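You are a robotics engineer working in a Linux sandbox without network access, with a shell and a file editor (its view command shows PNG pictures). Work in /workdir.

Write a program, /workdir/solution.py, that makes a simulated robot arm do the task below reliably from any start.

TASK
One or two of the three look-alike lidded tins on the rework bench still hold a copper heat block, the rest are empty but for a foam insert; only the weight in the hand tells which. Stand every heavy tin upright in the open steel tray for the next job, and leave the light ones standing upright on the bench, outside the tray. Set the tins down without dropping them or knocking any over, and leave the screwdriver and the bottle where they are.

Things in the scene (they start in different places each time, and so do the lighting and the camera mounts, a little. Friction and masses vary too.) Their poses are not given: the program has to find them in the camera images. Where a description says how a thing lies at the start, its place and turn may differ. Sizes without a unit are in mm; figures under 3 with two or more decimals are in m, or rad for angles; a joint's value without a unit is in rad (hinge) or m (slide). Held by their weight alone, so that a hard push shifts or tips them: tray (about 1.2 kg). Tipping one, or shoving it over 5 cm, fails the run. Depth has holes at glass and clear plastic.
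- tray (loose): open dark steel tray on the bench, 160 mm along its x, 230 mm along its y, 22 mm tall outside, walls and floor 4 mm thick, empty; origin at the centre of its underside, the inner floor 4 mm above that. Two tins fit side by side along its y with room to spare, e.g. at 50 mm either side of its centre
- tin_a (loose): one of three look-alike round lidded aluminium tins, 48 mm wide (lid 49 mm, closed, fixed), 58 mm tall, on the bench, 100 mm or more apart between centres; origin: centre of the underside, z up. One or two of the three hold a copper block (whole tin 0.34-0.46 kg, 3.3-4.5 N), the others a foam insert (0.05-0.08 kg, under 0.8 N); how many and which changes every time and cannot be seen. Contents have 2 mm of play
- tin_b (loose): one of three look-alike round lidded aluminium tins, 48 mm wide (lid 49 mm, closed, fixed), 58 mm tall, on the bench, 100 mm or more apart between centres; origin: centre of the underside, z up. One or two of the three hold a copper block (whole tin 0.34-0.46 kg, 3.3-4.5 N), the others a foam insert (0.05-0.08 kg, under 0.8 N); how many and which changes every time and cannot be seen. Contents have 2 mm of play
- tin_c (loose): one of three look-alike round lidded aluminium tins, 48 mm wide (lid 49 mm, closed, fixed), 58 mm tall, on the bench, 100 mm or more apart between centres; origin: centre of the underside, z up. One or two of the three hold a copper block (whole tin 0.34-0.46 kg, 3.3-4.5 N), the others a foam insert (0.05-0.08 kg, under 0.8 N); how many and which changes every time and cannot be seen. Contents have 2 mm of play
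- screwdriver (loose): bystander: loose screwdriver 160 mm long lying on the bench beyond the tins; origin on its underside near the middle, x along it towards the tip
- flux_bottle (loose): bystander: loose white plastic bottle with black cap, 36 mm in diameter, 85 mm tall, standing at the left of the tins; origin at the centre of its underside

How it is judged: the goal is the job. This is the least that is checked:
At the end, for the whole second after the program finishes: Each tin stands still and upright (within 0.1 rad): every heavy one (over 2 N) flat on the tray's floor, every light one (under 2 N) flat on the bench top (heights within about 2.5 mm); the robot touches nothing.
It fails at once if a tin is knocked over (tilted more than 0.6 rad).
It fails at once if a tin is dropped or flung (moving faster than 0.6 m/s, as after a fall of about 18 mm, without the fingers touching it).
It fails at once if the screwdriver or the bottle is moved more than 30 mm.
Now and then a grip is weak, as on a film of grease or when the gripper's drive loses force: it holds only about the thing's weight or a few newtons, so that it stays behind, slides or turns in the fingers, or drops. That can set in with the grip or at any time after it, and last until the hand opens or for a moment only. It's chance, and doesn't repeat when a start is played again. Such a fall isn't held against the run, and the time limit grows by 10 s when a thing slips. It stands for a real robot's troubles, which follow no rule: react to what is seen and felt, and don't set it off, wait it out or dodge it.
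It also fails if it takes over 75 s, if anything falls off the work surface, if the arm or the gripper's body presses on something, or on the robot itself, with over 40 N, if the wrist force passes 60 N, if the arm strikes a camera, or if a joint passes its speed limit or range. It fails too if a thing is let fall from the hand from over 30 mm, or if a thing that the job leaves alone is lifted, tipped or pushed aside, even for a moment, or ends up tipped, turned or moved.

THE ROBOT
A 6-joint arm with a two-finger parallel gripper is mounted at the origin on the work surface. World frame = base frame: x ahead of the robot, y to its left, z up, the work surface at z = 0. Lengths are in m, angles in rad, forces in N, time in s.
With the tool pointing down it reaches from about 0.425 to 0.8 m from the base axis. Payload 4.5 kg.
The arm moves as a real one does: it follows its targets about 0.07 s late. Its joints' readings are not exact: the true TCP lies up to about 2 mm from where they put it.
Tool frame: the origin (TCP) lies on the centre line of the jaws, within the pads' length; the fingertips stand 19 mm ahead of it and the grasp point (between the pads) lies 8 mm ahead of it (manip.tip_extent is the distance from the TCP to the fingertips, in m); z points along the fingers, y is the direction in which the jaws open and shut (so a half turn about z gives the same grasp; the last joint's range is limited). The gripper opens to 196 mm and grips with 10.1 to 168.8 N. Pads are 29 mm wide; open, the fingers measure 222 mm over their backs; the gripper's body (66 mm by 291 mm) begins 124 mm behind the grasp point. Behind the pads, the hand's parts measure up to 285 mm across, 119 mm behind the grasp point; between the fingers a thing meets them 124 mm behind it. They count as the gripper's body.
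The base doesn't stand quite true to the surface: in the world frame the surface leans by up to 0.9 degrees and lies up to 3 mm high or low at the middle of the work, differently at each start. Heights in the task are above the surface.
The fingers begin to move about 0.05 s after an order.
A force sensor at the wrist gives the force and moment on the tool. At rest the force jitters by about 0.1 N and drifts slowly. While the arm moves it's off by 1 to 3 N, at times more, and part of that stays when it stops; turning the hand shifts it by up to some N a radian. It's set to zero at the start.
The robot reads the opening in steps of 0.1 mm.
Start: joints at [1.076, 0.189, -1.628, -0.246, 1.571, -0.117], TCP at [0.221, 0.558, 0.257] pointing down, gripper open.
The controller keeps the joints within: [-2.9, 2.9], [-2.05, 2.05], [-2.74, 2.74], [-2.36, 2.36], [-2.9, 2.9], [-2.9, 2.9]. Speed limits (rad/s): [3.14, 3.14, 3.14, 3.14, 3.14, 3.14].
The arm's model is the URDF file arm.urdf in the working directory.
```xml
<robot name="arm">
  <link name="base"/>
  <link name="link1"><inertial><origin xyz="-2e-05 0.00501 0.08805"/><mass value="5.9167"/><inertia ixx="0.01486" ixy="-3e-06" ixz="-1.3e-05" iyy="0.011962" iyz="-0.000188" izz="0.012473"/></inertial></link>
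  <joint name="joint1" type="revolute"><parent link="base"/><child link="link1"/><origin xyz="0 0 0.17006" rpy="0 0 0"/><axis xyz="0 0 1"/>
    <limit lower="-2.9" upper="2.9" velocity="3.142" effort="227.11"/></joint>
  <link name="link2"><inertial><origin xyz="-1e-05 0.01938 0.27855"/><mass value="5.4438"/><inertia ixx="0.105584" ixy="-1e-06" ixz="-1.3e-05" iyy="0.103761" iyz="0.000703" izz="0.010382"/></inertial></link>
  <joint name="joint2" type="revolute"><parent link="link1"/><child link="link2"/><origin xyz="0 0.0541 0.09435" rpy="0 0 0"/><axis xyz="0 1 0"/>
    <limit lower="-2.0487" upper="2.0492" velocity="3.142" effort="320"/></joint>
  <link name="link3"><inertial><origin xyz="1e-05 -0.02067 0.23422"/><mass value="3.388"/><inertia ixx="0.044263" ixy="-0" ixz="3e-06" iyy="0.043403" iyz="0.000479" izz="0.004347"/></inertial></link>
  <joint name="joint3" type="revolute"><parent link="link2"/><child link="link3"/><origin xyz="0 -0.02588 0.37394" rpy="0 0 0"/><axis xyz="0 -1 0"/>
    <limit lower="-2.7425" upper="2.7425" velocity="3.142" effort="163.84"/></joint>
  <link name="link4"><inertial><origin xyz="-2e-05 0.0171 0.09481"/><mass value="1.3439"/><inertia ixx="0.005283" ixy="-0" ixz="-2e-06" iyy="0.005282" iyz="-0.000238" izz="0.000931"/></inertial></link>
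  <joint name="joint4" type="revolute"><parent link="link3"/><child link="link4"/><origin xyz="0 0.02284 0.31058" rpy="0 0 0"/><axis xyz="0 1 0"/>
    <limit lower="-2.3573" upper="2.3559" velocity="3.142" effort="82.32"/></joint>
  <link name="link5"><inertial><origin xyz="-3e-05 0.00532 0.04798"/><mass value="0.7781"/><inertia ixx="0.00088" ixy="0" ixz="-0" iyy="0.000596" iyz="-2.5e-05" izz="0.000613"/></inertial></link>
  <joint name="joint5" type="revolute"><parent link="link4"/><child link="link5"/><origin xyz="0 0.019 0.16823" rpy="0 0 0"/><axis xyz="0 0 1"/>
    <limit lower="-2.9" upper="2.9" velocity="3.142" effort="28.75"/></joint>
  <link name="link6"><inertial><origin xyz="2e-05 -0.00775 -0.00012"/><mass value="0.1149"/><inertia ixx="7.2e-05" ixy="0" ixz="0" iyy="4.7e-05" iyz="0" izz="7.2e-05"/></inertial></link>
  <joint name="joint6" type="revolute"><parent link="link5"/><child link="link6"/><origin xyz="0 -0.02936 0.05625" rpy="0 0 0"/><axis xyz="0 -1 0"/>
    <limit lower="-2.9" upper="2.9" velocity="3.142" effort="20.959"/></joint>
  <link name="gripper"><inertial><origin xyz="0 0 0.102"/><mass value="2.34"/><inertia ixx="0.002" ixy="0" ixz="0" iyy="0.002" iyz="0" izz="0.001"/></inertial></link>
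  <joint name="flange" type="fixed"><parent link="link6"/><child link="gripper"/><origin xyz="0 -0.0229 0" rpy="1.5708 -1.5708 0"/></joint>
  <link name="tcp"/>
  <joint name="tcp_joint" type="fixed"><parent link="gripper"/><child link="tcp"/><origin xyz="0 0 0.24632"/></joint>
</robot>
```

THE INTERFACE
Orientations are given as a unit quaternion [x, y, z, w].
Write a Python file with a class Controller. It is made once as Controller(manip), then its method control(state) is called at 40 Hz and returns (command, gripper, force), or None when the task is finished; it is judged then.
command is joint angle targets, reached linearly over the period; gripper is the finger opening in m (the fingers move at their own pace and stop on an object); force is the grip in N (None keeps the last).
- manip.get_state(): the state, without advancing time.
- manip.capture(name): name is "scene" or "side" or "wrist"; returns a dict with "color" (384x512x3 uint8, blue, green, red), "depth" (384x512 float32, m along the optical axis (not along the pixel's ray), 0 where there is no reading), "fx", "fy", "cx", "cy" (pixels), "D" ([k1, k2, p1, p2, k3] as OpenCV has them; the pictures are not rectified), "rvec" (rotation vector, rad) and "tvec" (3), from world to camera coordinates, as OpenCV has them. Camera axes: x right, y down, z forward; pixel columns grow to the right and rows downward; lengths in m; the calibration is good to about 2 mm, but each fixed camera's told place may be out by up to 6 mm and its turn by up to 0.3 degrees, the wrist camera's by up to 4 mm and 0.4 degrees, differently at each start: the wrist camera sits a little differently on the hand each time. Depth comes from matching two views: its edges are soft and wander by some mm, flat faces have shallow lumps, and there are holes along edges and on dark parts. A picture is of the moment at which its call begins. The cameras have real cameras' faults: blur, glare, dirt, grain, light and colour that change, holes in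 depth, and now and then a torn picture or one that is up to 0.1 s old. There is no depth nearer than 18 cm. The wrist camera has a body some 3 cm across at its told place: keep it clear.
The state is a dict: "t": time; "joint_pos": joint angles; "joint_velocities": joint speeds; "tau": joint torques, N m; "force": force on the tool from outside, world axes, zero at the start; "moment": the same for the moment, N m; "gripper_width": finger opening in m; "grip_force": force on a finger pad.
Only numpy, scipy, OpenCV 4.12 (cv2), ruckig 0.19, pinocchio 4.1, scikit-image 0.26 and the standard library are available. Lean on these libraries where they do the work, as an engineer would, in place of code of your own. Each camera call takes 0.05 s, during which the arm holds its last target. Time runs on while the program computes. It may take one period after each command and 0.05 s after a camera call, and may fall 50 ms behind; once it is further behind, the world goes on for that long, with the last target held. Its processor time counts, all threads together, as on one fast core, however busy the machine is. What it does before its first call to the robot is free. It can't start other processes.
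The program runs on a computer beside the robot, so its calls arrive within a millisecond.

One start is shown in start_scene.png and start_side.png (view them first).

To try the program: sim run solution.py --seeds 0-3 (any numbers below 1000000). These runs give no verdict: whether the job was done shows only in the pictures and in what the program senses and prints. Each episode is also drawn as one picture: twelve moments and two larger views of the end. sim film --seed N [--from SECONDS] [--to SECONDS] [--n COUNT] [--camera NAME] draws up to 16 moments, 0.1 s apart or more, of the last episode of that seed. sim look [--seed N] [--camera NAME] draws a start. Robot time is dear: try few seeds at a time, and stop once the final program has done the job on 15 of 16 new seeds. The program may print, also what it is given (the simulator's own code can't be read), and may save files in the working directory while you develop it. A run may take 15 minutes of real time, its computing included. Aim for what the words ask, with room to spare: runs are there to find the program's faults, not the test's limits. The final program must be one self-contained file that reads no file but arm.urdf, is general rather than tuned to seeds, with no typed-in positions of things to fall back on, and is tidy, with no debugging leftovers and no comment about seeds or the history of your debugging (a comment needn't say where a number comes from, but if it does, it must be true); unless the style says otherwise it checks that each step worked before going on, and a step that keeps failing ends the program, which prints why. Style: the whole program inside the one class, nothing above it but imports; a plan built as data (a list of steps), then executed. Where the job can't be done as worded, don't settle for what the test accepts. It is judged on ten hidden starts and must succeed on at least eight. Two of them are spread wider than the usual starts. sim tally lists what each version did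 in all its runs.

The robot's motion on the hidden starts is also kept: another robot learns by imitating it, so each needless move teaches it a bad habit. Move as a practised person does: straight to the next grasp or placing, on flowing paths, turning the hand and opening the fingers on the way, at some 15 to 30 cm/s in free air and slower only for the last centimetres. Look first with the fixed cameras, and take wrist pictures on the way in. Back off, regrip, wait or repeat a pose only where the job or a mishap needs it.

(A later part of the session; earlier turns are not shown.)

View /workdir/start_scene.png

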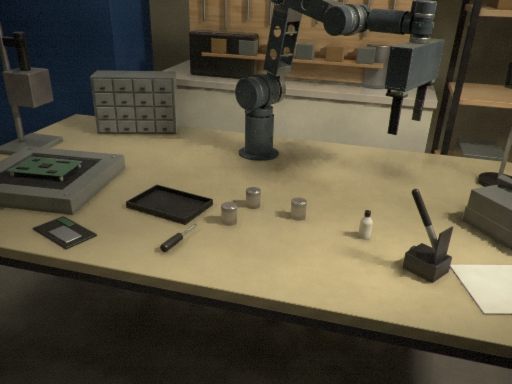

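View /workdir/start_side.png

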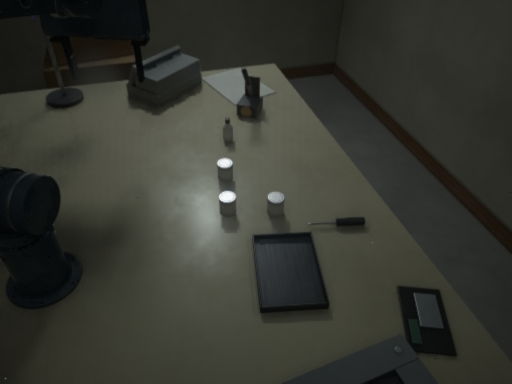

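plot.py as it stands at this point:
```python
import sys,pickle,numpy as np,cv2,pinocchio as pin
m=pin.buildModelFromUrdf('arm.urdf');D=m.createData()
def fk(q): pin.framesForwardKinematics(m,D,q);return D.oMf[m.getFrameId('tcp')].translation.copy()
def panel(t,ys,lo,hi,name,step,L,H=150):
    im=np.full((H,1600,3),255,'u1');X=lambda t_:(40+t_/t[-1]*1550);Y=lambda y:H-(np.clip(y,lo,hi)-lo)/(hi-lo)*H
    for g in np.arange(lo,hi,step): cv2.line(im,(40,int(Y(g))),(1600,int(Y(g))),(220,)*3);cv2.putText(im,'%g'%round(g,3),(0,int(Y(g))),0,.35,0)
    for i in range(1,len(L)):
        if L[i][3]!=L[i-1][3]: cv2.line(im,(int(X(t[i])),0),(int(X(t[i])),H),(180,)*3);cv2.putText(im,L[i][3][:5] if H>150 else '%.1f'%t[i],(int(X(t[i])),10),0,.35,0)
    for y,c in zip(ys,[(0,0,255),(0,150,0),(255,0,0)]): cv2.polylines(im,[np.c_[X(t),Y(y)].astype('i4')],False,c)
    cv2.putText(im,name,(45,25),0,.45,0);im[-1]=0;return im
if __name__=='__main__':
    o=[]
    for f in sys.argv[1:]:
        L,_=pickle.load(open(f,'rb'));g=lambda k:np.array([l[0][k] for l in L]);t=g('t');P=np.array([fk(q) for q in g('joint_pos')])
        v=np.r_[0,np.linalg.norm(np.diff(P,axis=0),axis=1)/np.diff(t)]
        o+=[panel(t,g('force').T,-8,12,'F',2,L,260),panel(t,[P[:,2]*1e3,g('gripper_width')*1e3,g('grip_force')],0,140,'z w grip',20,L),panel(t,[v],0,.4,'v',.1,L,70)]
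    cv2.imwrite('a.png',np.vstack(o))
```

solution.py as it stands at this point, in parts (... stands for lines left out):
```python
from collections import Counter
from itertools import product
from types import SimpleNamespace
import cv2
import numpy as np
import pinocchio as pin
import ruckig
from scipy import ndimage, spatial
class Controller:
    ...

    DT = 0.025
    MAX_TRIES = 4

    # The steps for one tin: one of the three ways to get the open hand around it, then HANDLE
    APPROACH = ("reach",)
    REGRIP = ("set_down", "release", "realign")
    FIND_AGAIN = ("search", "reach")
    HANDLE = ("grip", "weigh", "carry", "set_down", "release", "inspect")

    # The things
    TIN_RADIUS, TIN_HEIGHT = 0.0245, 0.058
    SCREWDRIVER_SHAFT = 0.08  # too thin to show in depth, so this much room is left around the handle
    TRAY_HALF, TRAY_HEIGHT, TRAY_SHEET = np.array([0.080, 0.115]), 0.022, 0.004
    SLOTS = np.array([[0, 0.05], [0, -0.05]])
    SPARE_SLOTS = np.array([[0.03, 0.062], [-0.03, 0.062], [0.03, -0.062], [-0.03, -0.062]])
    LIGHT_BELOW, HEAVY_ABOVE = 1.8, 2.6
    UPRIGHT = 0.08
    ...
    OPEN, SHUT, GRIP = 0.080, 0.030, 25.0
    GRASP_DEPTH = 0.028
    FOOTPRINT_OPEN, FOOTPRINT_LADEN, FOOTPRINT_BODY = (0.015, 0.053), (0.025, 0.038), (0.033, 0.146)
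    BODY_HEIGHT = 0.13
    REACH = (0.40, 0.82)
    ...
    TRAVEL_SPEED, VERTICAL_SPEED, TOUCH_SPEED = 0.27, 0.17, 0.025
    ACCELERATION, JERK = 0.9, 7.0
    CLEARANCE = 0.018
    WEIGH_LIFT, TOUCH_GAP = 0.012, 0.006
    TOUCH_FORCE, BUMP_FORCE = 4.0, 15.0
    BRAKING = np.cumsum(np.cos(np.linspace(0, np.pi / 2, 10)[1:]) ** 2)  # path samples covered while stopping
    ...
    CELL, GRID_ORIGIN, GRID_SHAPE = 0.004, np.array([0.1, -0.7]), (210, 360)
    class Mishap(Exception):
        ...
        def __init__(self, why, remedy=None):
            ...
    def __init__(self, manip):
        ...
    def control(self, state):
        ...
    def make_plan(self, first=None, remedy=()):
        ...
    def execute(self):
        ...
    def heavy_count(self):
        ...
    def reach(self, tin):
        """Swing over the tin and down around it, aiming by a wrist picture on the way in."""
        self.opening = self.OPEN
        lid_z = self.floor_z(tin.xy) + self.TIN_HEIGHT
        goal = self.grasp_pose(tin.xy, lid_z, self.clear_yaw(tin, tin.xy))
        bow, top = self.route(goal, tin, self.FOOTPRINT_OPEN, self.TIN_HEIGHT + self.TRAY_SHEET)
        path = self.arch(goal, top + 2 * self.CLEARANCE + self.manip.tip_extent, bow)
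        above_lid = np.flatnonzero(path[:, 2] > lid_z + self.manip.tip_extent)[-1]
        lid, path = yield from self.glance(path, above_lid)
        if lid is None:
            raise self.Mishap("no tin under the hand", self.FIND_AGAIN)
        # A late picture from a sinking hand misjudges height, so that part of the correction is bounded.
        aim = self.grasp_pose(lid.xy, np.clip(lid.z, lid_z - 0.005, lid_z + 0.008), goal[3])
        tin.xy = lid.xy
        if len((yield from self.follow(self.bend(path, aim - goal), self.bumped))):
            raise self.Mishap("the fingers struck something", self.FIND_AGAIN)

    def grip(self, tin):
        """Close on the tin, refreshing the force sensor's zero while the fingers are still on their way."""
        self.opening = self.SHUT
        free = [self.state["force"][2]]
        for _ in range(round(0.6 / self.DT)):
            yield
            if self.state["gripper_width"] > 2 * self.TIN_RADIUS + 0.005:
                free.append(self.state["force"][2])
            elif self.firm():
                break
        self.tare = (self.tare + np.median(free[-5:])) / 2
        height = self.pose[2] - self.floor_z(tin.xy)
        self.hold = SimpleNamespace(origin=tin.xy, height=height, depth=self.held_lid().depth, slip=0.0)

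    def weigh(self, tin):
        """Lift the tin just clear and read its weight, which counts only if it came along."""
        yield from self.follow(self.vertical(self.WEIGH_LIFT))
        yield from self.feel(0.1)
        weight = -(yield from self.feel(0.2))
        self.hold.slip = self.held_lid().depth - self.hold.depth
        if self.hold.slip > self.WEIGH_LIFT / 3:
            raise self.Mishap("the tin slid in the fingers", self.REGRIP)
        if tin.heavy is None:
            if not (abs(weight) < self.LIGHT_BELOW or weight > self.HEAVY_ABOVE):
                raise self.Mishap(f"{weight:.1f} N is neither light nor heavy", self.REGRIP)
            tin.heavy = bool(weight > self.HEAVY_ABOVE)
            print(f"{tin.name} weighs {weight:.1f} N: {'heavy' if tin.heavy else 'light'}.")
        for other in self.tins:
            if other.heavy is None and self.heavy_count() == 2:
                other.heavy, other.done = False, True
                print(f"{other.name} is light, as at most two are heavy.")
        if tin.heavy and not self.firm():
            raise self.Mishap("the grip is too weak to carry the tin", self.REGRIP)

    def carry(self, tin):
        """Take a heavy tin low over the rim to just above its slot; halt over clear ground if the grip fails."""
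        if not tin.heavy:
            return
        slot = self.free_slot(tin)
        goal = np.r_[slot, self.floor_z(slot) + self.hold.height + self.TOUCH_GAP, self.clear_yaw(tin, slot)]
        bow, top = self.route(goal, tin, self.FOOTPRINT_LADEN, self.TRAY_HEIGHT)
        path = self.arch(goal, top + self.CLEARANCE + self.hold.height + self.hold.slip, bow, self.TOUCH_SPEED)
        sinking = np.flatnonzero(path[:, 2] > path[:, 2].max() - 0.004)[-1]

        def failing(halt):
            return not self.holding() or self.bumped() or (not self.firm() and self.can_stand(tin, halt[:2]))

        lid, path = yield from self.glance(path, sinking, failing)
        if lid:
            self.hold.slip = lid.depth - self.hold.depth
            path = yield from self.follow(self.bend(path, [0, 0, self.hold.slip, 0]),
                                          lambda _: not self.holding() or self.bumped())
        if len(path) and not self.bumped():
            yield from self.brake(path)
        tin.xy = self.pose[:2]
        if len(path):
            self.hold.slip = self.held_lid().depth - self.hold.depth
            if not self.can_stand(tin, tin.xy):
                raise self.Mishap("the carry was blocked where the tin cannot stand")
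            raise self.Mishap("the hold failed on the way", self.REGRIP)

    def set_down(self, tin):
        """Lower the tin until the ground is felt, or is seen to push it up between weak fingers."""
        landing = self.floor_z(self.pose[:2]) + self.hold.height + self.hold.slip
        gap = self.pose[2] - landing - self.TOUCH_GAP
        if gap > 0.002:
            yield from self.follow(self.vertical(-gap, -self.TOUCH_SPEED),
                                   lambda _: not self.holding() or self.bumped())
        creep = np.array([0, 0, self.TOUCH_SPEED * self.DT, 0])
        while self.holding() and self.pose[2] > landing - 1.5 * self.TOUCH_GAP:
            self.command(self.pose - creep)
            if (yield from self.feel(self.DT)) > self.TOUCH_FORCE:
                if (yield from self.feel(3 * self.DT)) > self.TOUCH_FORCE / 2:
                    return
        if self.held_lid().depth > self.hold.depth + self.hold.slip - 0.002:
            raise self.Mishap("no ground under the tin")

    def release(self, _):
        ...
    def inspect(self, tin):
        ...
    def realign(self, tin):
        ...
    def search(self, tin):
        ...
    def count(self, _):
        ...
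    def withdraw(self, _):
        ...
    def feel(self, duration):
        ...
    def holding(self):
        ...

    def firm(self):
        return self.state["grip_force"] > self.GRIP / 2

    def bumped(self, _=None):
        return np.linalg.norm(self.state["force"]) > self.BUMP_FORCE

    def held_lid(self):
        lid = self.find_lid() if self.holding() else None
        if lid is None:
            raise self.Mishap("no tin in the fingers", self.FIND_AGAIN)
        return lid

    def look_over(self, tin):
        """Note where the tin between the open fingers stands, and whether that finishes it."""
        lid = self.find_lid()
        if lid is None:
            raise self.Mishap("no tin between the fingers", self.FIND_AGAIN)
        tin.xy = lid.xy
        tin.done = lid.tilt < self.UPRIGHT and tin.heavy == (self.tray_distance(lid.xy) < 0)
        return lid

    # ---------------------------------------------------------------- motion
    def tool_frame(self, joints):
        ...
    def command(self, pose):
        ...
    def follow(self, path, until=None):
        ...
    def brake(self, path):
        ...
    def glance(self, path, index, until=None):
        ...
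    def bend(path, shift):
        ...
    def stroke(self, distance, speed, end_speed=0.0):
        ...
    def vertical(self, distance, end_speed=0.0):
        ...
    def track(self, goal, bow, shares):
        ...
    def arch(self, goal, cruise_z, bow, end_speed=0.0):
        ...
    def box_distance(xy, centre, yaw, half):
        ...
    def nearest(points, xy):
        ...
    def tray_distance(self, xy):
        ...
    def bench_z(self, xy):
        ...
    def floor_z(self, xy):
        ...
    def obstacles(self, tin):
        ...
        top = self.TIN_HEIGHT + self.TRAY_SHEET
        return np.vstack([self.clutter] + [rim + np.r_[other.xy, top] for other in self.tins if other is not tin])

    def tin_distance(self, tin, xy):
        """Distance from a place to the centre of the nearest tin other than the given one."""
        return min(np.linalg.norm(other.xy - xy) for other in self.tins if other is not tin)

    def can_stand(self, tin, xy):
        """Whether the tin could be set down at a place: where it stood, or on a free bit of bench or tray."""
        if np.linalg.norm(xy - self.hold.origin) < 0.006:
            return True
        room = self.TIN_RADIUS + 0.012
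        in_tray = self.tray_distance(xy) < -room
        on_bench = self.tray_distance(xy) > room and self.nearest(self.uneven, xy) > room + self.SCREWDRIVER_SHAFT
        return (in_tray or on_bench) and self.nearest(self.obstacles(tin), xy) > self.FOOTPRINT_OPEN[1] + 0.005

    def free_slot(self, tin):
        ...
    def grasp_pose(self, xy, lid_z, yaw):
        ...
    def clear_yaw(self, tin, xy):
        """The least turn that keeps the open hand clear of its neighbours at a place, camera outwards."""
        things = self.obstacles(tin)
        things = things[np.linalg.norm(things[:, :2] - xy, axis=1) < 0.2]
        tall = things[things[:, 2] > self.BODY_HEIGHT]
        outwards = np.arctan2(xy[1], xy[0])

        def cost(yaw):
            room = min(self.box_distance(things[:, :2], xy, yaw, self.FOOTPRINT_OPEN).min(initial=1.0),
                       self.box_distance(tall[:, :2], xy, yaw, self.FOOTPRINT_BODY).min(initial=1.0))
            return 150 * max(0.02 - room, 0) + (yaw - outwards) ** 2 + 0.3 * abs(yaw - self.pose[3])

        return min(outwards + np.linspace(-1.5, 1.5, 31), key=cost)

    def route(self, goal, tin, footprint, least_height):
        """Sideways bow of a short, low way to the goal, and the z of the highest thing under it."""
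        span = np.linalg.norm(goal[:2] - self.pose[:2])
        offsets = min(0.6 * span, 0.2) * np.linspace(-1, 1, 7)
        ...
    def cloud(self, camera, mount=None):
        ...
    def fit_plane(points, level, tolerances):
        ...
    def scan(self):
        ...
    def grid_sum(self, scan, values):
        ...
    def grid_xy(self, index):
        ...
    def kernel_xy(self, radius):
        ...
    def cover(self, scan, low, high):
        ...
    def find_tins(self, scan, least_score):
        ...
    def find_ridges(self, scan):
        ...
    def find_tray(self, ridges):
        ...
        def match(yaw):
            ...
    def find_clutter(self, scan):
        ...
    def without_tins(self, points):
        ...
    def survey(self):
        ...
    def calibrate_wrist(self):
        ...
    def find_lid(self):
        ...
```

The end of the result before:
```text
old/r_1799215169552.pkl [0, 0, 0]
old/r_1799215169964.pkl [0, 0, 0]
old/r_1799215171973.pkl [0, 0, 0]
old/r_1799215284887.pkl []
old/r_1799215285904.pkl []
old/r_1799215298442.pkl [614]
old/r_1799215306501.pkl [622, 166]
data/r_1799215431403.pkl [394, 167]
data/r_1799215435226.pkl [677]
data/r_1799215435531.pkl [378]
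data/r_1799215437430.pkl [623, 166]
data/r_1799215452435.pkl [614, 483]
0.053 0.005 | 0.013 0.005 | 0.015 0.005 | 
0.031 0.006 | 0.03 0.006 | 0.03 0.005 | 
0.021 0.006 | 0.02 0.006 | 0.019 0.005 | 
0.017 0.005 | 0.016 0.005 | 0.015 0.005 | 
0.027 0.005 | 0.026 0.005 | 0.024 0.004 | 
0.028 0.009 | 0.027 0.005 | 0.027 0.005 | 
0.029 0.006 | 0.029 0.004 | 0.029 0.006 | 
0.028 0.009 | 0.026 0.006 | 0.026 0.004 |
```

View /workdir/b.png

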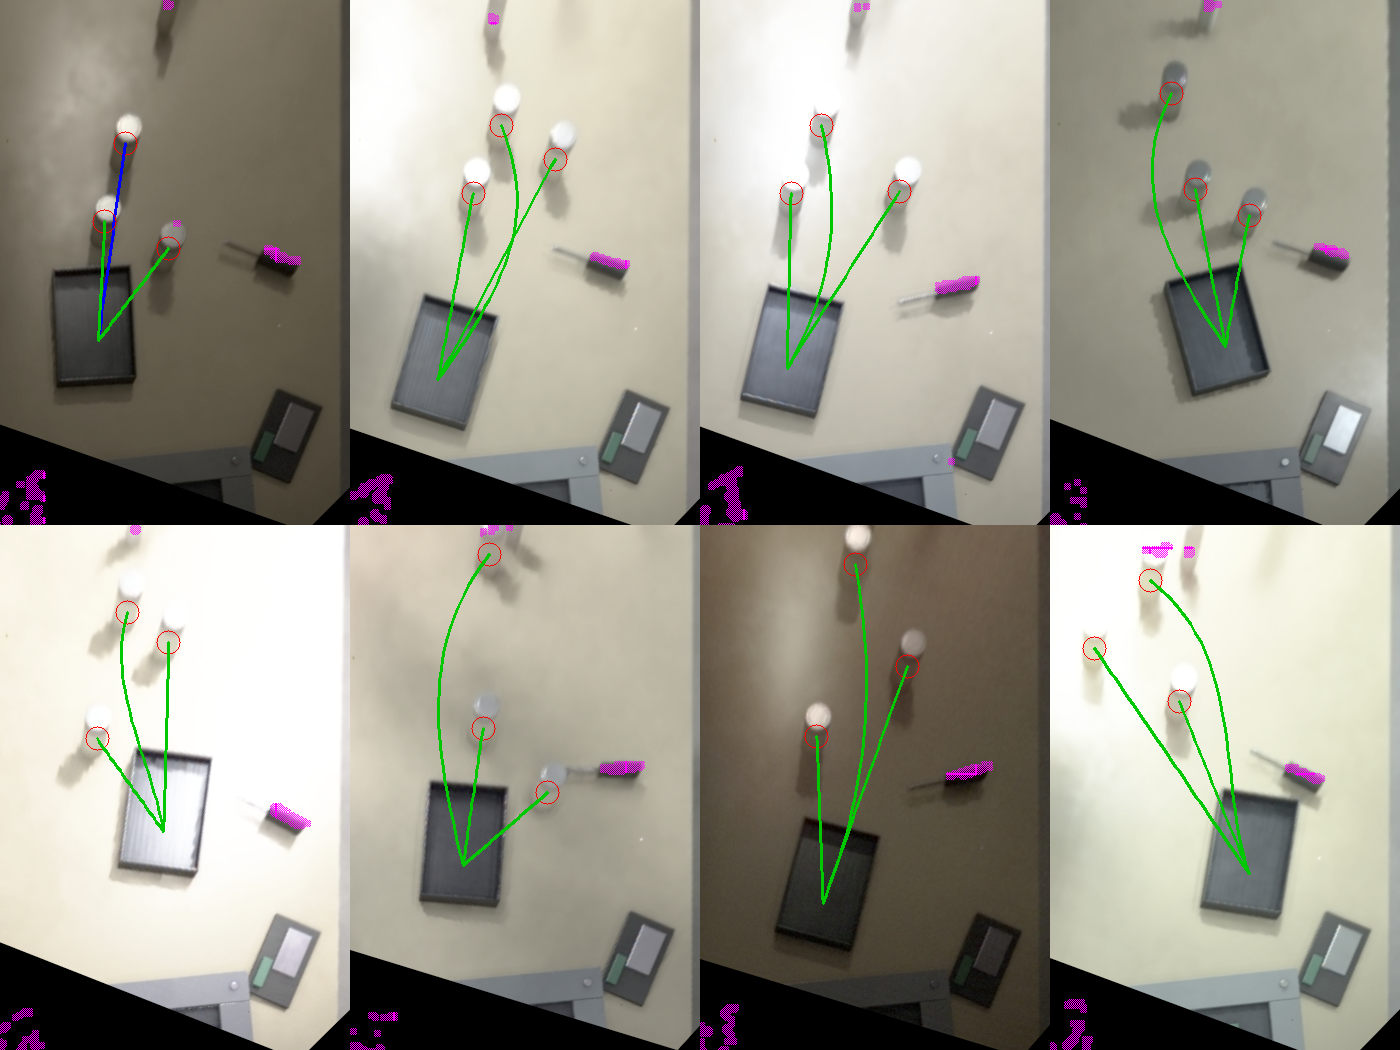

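```bash
cd /workdir; sed -i "s/^            n='data/            s.manip.capture('side'); s.manip.capture('scene')\n&/" hook.txt
cat > ends.py <<'E'
import sys,pickle,numpy as np,cv2
ims=[]
for f in sys.argv[1:]:
    L,S=pickle.load(open(f,'rb'))
    weak=[(round(l[0]['t'],2),l[3],round(l[0]['grip_force'],1)) for l in L if l[3] in('weigh','carry','set_down') and l[0]['grip_force']<20]
    print(f,len(weak),weak[:1],weak[-1:],min([w[2] for w in weak],default=''))
    sc=[s[2]['color'][150:290,90:440] for s in S if s[0]=='scene'];ims.append(np.vstack([sc[0],sc[-1]]))
while len(ims)%4: ims.append(ims[0]*0)
cv2.imwrite('b.png',cv2.resize(np.vstack([np.hstack(ims[i:i+4]) for i in range(0,len(ims),4)]),None,fx=1.3,fy=1.3))
E
cat solution.py hook.txt > dev.py; mv data/r_* old; sim run dev.py --seeds 10-17 | grep -v drawn; python3 ends.py data/r_*
```

View /workdir/b.png

```text
seed 10: ran (16.42 s, 0.09 s of it while the program computed)
  peaks (forces smoothed over 0.04 s; joint_speed as a share of its limit): {'wrist_N': 10.68, 'joint_speed': 0.22}
  printed:
    tin 2 weighs 4.1 N: heavy.
    tin 3 weighs 4.3 N: heavy.
    tin 1 is light, as at most two are heavy.
    Done: 2 heavy in the tray, the rest on the bench.
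    log data/r_1799216179540.pkl
seed 11: ran (17.12 s, 0.09 s of it while the program computed)
  peaks (forces smoothed over 0.04 s; joint_speed as a share of its limit): {'wrist_N': 12.73, 'joint_speed': 0.27}
  printed:
    tin 1 weighs 3.4 N: heavy.
    tin 2 weighs 3.9 N: heavy.
    tin 3 is light, as at most two are heavy.
    Done: 2 heavy in the tray, the rest on the bench.
    log data/r_1799216178230.pkl
seed 12: ran (16.12 s, 0.1 s of it while the program computed)
  peaks (forces smoothed over 0.04 s; joint_speed as a share of its limit): {'wrist_N': 14.73, 'joint_speed': 0.32}
  printed:
    tin 3 weighs 0.6 N: light.
    tin 2 weighs 0.7 N: light.
    tin 1 weighs 4.1 N: heavy.
    Done: 1 heavy in the tray, the rest on the bench.
    log data/r_1799216178028.pkl
seed 13: ran (16.56 s, 0.11 s of it while the program computed)
  peaks (forces smoothed over 0.04 s; joint_speed as a share of its limit): {'wrist_N': 15.78, 'joint_speed': 0.31}
  printed:
    tin 1 weighs 0.6 N: light.
    tin 2 weighs 0.4 N: light.
    tin 3 weighs 4.1 N: heavy.
    Done: 1 heavy in the tray, the rest on the bench.
    log data/r_1799216185376.pkl
seed 14: ran (19.0 s, 0.12 s of it while the program computed)
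  peaks (forces smoothed over 0.04 s; joint_speed as a share of its limit): {'wrist_N': 14.54, 'joint_speed': 0.28}
  printed:
    tin 2 weighs 0.9 N: light.
    Recovering from 'weigh tin 3': the tin slid in the fingers.
    tin 3 weighs 3.5 N: heavy.
    tin 1 weighs 0.6 N: light.
    Done: 1 heavy in the tray, the rest on the bench.
    log data/r_1799216202917.pkl
seed 15: ran (16.83 s, 0.13 s of it while the program computed)
  peaks (forces smoothed over 0.04 s; joint_speed as a share of its limit): {'wrist_N': 15.56, 'joint_speed': 0.28}
  printed:
    tin 3 weighs 0.2 N: light.
    tin 2 weighs 3.8 N: heavy.
    tin 1 weighs 0.8 N: light.
    Done: 1 heavy in the tray, the rest on the bench.
    log data/r_1799216200560.pkl
seed 16: ran (18.58 s, 0.13 s of it while the program computed)
  peaks (forces smoothed over 0.04 s; joint_speed as a share of its limit): {'wrist_N': 14.91, 'joint_speed': 0.27}
  printed:
    tin 3 weighs 0.7 N: light.
       lid t=4.63 tries 2 namespace(xy=array([0.46910782, 0.3083446 ]), z=np.float64(0.06274920430418791), tilt=np.float64(0.013900742225329), depth=np.float64(-0.017303441335450434))
    tin 1 weighs 4.3 N: heavy.
    tin 2 weighs 4.2 N: heavy.
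    Done: 2 heavy in the tray, the rest on the bench.
    log data/r_1799216206625.pkl
seed 17: ran (18.77 s, 0.09 s of it while the program computed)
  peaks (forces smoothed over 0.04 s; joint_speed as a share of its limit): {'wrist_N': 14.48, 'joint_speed': 0.27}
  printed:
    tin 1 weighs 0.4 N: light.
    tin 2 weighs 3.9 N: heavy.
    tin 3 weighs 4.0 N: heavy.
    Done: 2 heavy in the tray, the rest on the bench.
    log data/r_1799216214105.pkl
8 run
data/r_1799216178028.pkl 0 [] [] 
data/r_1799216178230.pkl 0 [] [] 
data/r_1799216179540.pkl 0 [] [] 
data/r_1799216185376.pkl 56 [(7.08, 'weigh', 10.3)] [(8.51, 'set_down', 1.6)] 1.5
data/r_1799216200560.pkl 0 [] [] 
data/r_1799216202917.pkl 1 [(7.85, 'weigh', 14.0)] [(7.85, 'weigh', 14.0)] 14.0
data/r_1799216206625.pkl 0 [] [] 
data/r_1799216214105.pkl 3 [(13.72, 'weigh', 19.6)] [(13.77, 'weigh', 12.2)] 12.2
```

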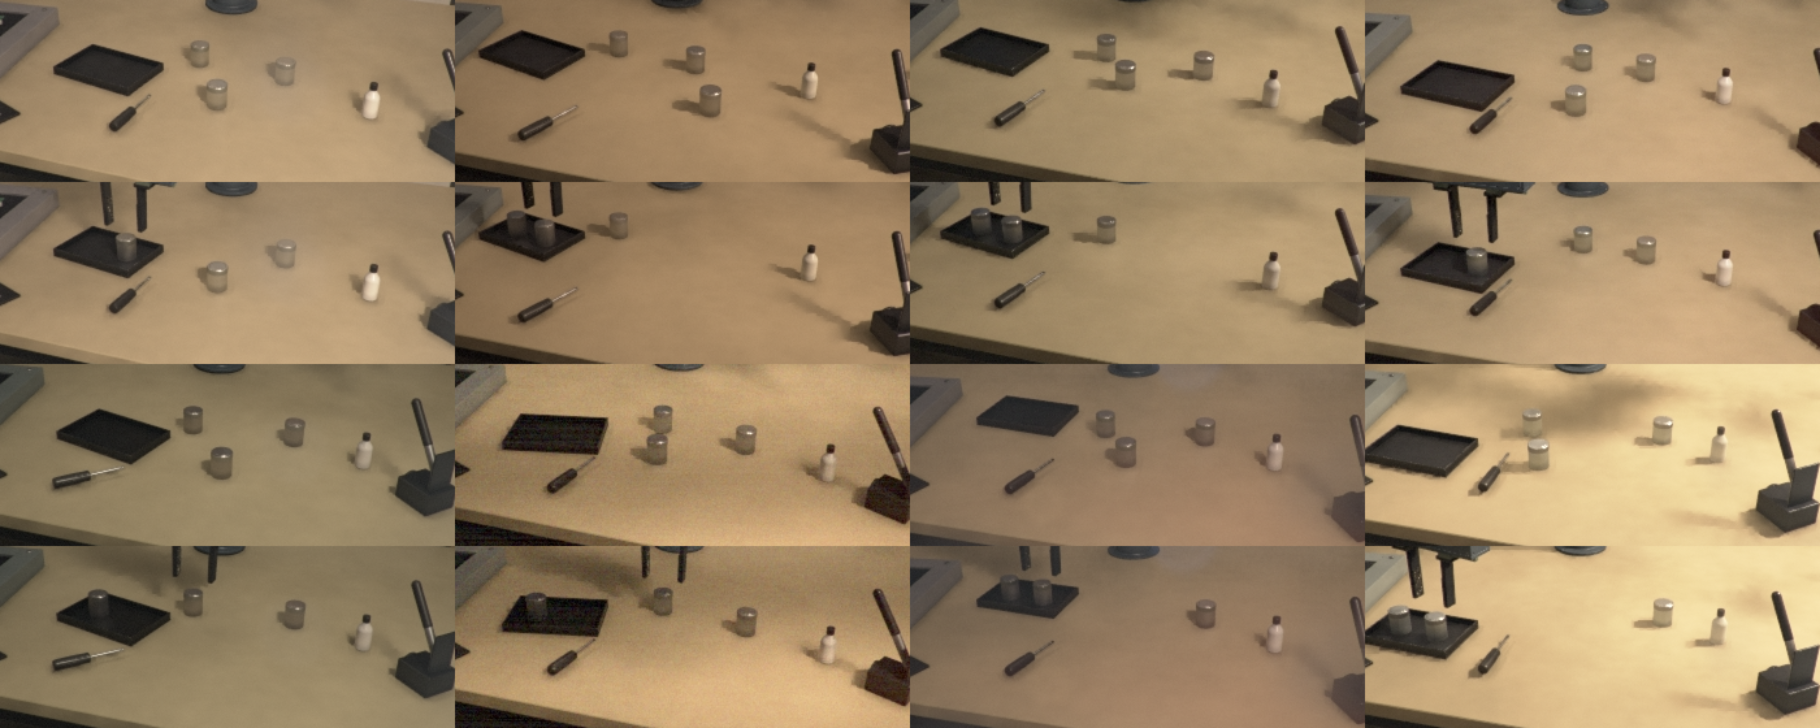

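```bash
cd /workdir; python3 plot.py data/r_1799216185376.pkl data/r_1799216202917.pkl data/r_1799216214105.pkl
cat > lids.py <<'E'
exec(open('lid.py').read().split('ims=[]')[0])
for f in sys.argv[1:]:
    L,S=pickle.load(open(f,'rb'));m=M(S);c=Controller(m);c.calibrate_wrist();c.survey();m.fix=True;o=[]
    for i in range(5,len(S)):
        if S[i][0]=='wrist':
            m.i=i;l=c.find_lid();o.append('%.1f:%s/w%.1f'%(S[i][1]['t'],l and round(l.depth*1e3,1),S[i][1]['gripper_width']*1e3))
    print(f,*o)
E
python3 lids.py data/r_1799216185376.pkl data/r_1799216202917.pkl data/r_1799216214105.pkl; sim tally | tail -2
```

View /workdir/a.png

```text
data/r_1799216185376.pkl 2.4:44.1/w80.0 3.0:-18.4/w48.1 3.8:-18.3/w48.1 4.7:-20.2/w72.0 6.3:41.3/w80.0 6.9:-15.2/w46.8 7.6:-14.8/w47.1 8.5:-22.7/w47.1 8.8:-24.2/w71.1 10.6:32.9/w80.0 11.3:-9.3/w47.2 12.0:-9.3/w47.1 13.4:-9.3/w47.1 14.4:-10.7/w71.1
data/r_1799216202917.pkl 2.5:34.7/w80.0 3.1:-8.9/w47.4 3.9:-8.9/w47.4 4.8:-10.8/w71.4 6.5:34.5/w80.0 7.2:-9.7/w47.4 7.9:-4.8/w47.2 8.6:-5.6/w71.2 9.2:-9.4/w46.9 9.9:-9.3/w46.9 11.6:-9.3/w46.9 12.5:-10.6/w70.9 14.6:33.6/w80.0 15.2:-8.6/w48.0 16.0:-8.7/w48.0 16.9:-9.7/w71.8
data/r_1799216214105.pkl 2.3:31.7/w80.0 2.9:-8.8/w48.0 3.6:-8.8/w48.0 4.5:-10.7/w71.8 6.7:34.5/w80.0 7.3:-8.9/w48.0 8.1:-8.9/w48.0 9.8:-8.9/w48.0 10.8:-10.2/w71.8 12.9:36.5/w80.0 13.5:-8.4/w47.4 14.3:-7.1/w47.4 15.6:-7.1/w47.4 16.6:-8.2/w71.4
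version 5, dev.py: 8 runs, on seeds 10-17; peak wrist force 16 N, highest fall 2 mm, largest shift of a thing to be left alone 581 mm
The program as it stands hasn't run.
```

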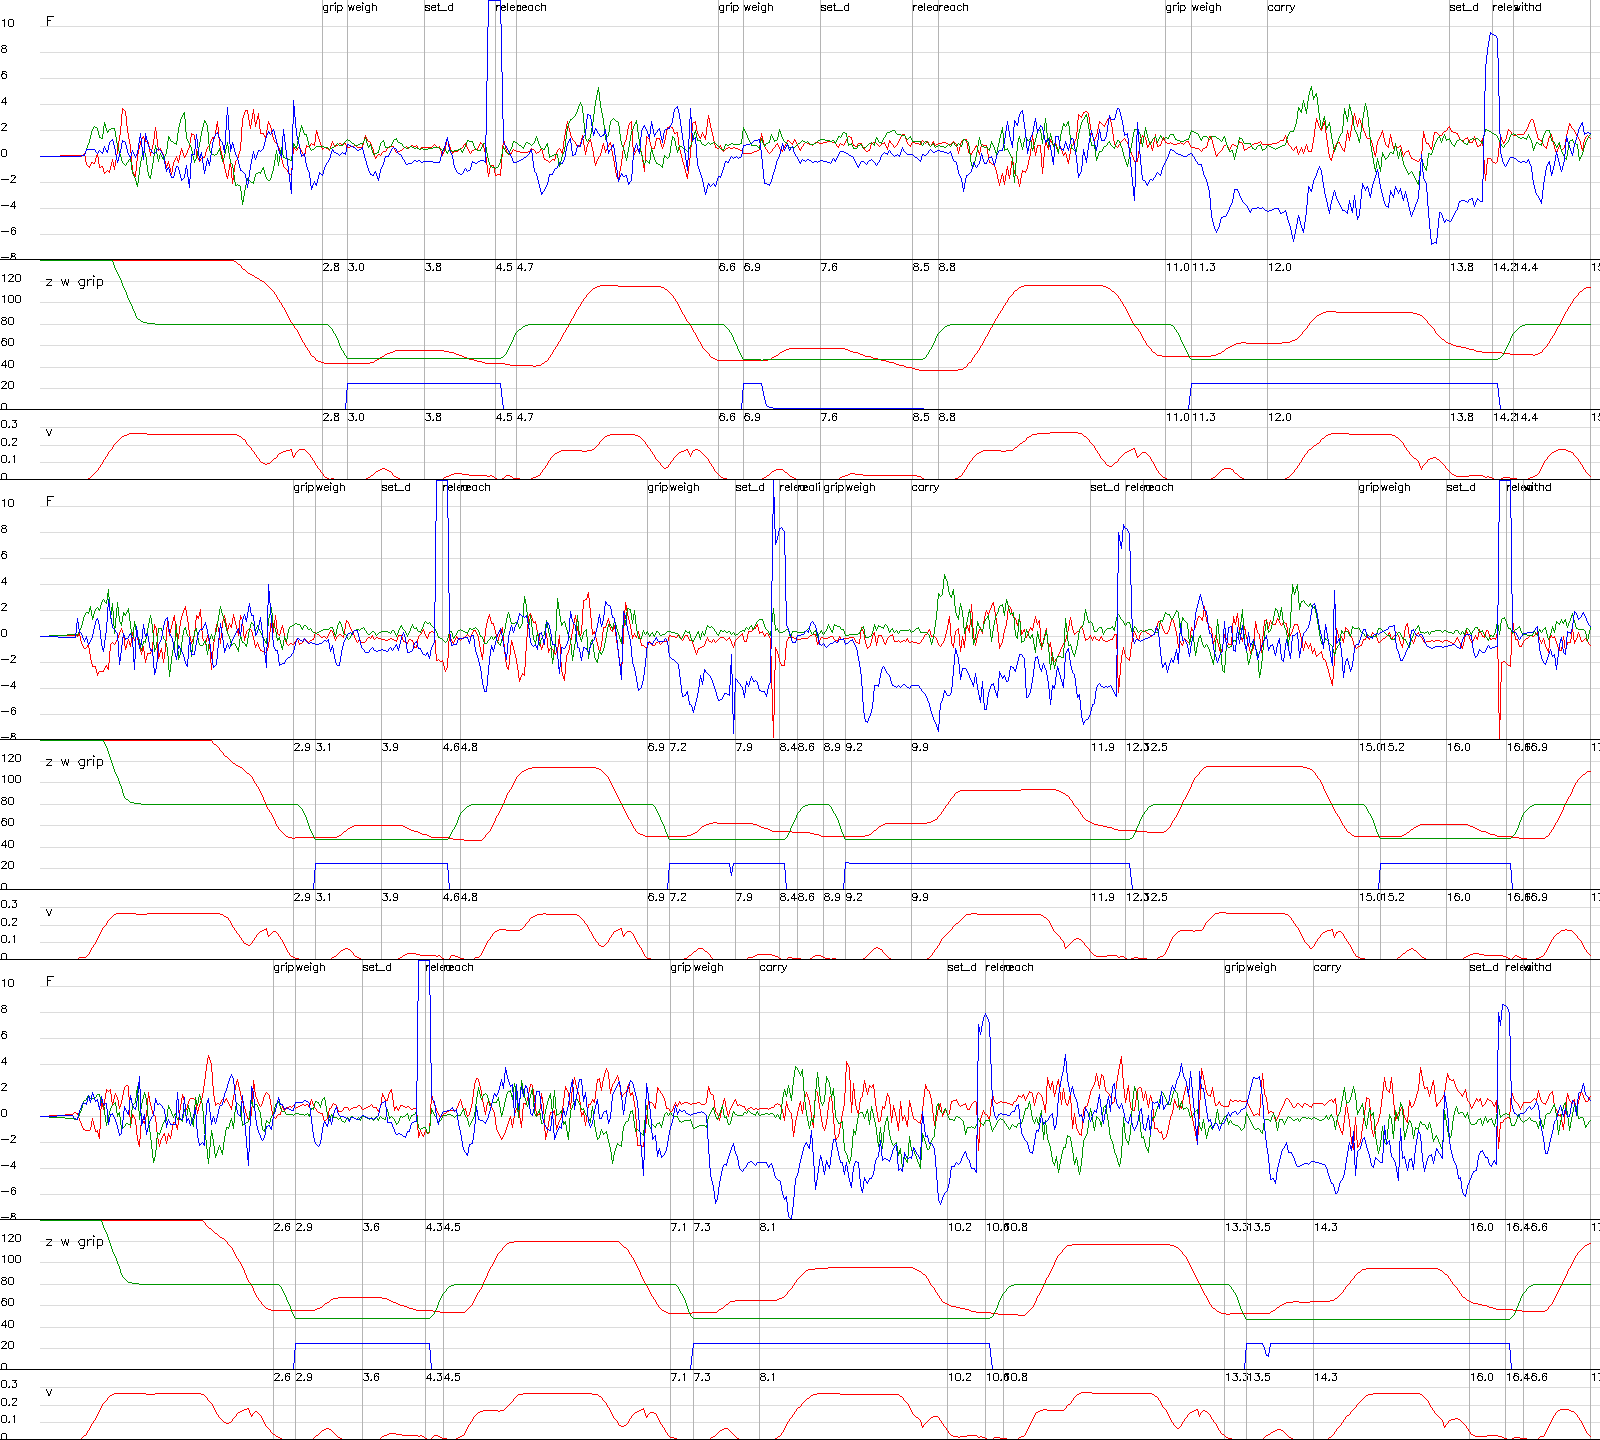

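```bash
cd /workdir; cat ed.py - > edit.py <<'E'
rep('FIND_AGAIN = ("search"','FIND_AGAIN = ("release", "search"')
rep("lid_z - 0.005","lid_z - 0.003")
between("        height = self.pose[2] - self.floor_z(tin.xy)","    def weigh",'''        lid = self.find_lid()
        if lid is None or not self.holding():
            raise self.Mishap("no tin in the fingers", self.FIND_AGAIN)
        if tin.heavy is None and lid.tilt < self.UPRIGHT:
            self.bench[2] += lid.z - self.TIN_HEIGHT - self.floor_z(tin.xy)
        height = self.pose[2] - self.floor_z(tin.xy)
        self.hold = SimpleNamespace(origin=tin.xy, height=height, depth=lid.depth, slip=0.0)

''')
between("    def held_lid","    def look_over",'''    def measure_slip(self):
        """See how far the tin has slid down in the fingers since it was gripped."""
        if not self.holding():
            raise self.Mishap("the tin has left the fingers", self.FIND_AGAIN)
        lid = self.find_lid()
        if lid is None:
            raise self.Mishap("the held tin's lid is not in sight", self.REGRIP)
        self.hold.slip = lid.depth - self.hold.depth
        return self.hold.slip

''')
rep('''        self.hold.slip = self.held_lid().depth - self.hold.depth
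        if self.hold.slip >''','''        if self.measure_slip() >''')
between("            self.hold.slip = self.held_lid()","            raise self.Mishap(\"the hold failed",'''            if self.holding() and not self.can_stand(tin, tin.xy, margin=0.006):
                raise self.Mishap("the carry was blocked where the tin cannot stand")
            self.measure_slip()
''')
rep("        if self.held_lid().depth > self.hold.depth + self.hold.slip - 0.002:","        slip = self.hold.slip\n        if self.measure_slip() > slip - 0.002:")
rep("def can_stand(self, tin, xy):","def can_stand(self, tin, xy, margin=0.012):")
rep("self.hold.origin) < 0.006","self.hold.origin) < self.CLEARANCE - margin")
rep("room = self.TIN_RADIUS + 0.012","room = self.TIN_RADIUS + margin")
rep("        height = self.pose[2] - self.floor_z(tin.xy)\n        self.hold = SimpleNamespace(origin=tin.xy, height=height,","        self.hold = SimpleNamespace(origin=tin.xy, height=lid.depth + self.TIN_HEIGHT,")
between("        outwards = np.arctan2(xy[1]","        return min(outwards",'''        around = xy + self.kernel_xy(0.07).reshape(-1, 2)
        low = np.vstack([self.uneven, around[np.abs(self.tray_distance(around)) < self.TRAY_SHEET / 2]])
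        outwards = np.arctan2(xy[1], xy[0])

        def cost(yaw):
            crowding = sum(margin - self.box_distance(points[:, :2], xy, yaw, footprint).min(initial=margin)
                           for points, footprint, margin in ((things, self.FOOTPRINT_OPEN, 0.02),
                                                             (tall, self.FOOTPRINT_BODY, 0.02),
                                                             (low, self.FOOTPRINT_OPEN, 0.006)))
            return 150 * crowding + (yaw - outwards) ** 2 + 0.3 * abs(yaw - self.pose[3])

''')
open('solution.py','w').write(s)
E
python3 edit.py
mk(){ cat solution.py hook.txt > $1; cat >> $1 <<E
_B2=Controller
class Controller(_B2):
    n=0; fired=False; weak=False; k=0
    def control(s, st):
        if s.log and s.log[-1][3]=='carry': s.n+=1
        if s.n==$3 and not s.fired:
            s.fired=True; print('   inject $2', st['t'], s.pose.round(3), s.tray_distance(s.pose[:2]))
            if '$2'=='weak': s.weak=True
            else: s.k=4
        if s.opening>.06: s.weak=False
        if s.weak: st=dict(st,grip_force=3.)
        o=super().control(st)
        if s.k and o: s.k-=1; o=(o[0],.051,o[2])
        return o
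E
}
mk dev_weak.py weak 30; mk dev_drop.py drop 30; mv data/r_* old
sim run dev_weak.py --seeds 11-12 | grep -v drawn;  sim run dev_drop.py --seeds 10-11 | grep -v drawn; python3 plot.py $(ls data/r_* | tail -3)
```

View /workdir/a.png

```text
seed 11: ran (20.05 s, 0.1 s of it while the program computed)
  peaks (forces smoothed over 0.04 s; joint_speed as a share of its limit): {'wrist_N': 11.54, 'joint_speed': 0.27}
  printed:
    tin 1 weighs 3.5 N: heavy.
       inject weak 5.1 [0.619 0.154 0.088 0.303] 0.2998158457367484
    Recovering from 'carry tin 1': the hold failed on the way.
    tin 2 weighs 3.8 N: heavy.
    tin 3 is light, as at most two are heavy.
    Done: 2 heavy in the tray, the rest on the bench.
    log data/r_1799216839676.pkl
seed 12: ran (16.28 s, 0.11 s of it while the program computed)
  peaks (forces smoothed over 0.04 s; joint_speed as a share of its limit): {'wrist_N': 14.98, 'joint_speed': 0.32}
  printed:
    tin 3 weighs 0.7 N: light.
    tin 2 weighs 0.8 N: light.
    tin 1 weighs 4.2 N: heavy.
       inject weak 12.6583 [ 0.513 -0.045  0.096  0.031] -0.010420628166228685
    Recovering from 'carry tin 1': the hold failed on the way.
    Done: 1 heavy in the tray, the rest on the bench.
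    log data/r_1799216835065.pkl
2 run
seed 10: ran (20.32 s, 0.12 s of it while the program computed)
  peaks (forces smoothed over 0.04 s; joint_speed as a share of its limit): {'wrist_N': 9.64, 'joint_speed': 0.24}
  printed:
    tin 2 weighs 4.1 N: heavy.
       inject drop 4.5917 [0.501 0.26  0.132 0.563] 0.3469482333570888
    Recovering from 'carry tin 2': the tin has left the fingers.
    tin 3 weighs 4.3 N: heavy.
    tin 1 is light, as at most two are heavy.
    Done: 2 heavy in the tray, the rest on the bench.
    log data/r_1799216864297.pkl
seed 11: ran (22.93 s, 0.11 s of it while the program computed)
  peaks (forces smoothed over 0.04 s; joint_speed as a share of its limit): {'wrist_N': 11.38, 'joint_speed': 0.27}
  printed:
    Recovering from 'weigh tin 1': the tin slid in the fingers.
    tin 1 weighs 3.7 N: heavy.
       inject drop 7.0833 [0.619 0.155 0.088 0.303] 0.30015341050129024
    Recovering from 'carry tin 1': the tin has left the fingers.
       lid t=13.73 tries 2 namespace(xy=array([ 0.50288319, -0.29632056]), z=np.float64(0.05997342785750225), tilt=np.float64(0.0015317525050516547), depth=np.float64(-0.012780090402645043))
    tin 2 weighs 4.5 N: heavy.
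    tin 3 is light, as at most two are heavy.
    Done: 2 heavy in the tray, the rest on the bench.
    log data/r_1799216870029.pkl
2 run
```

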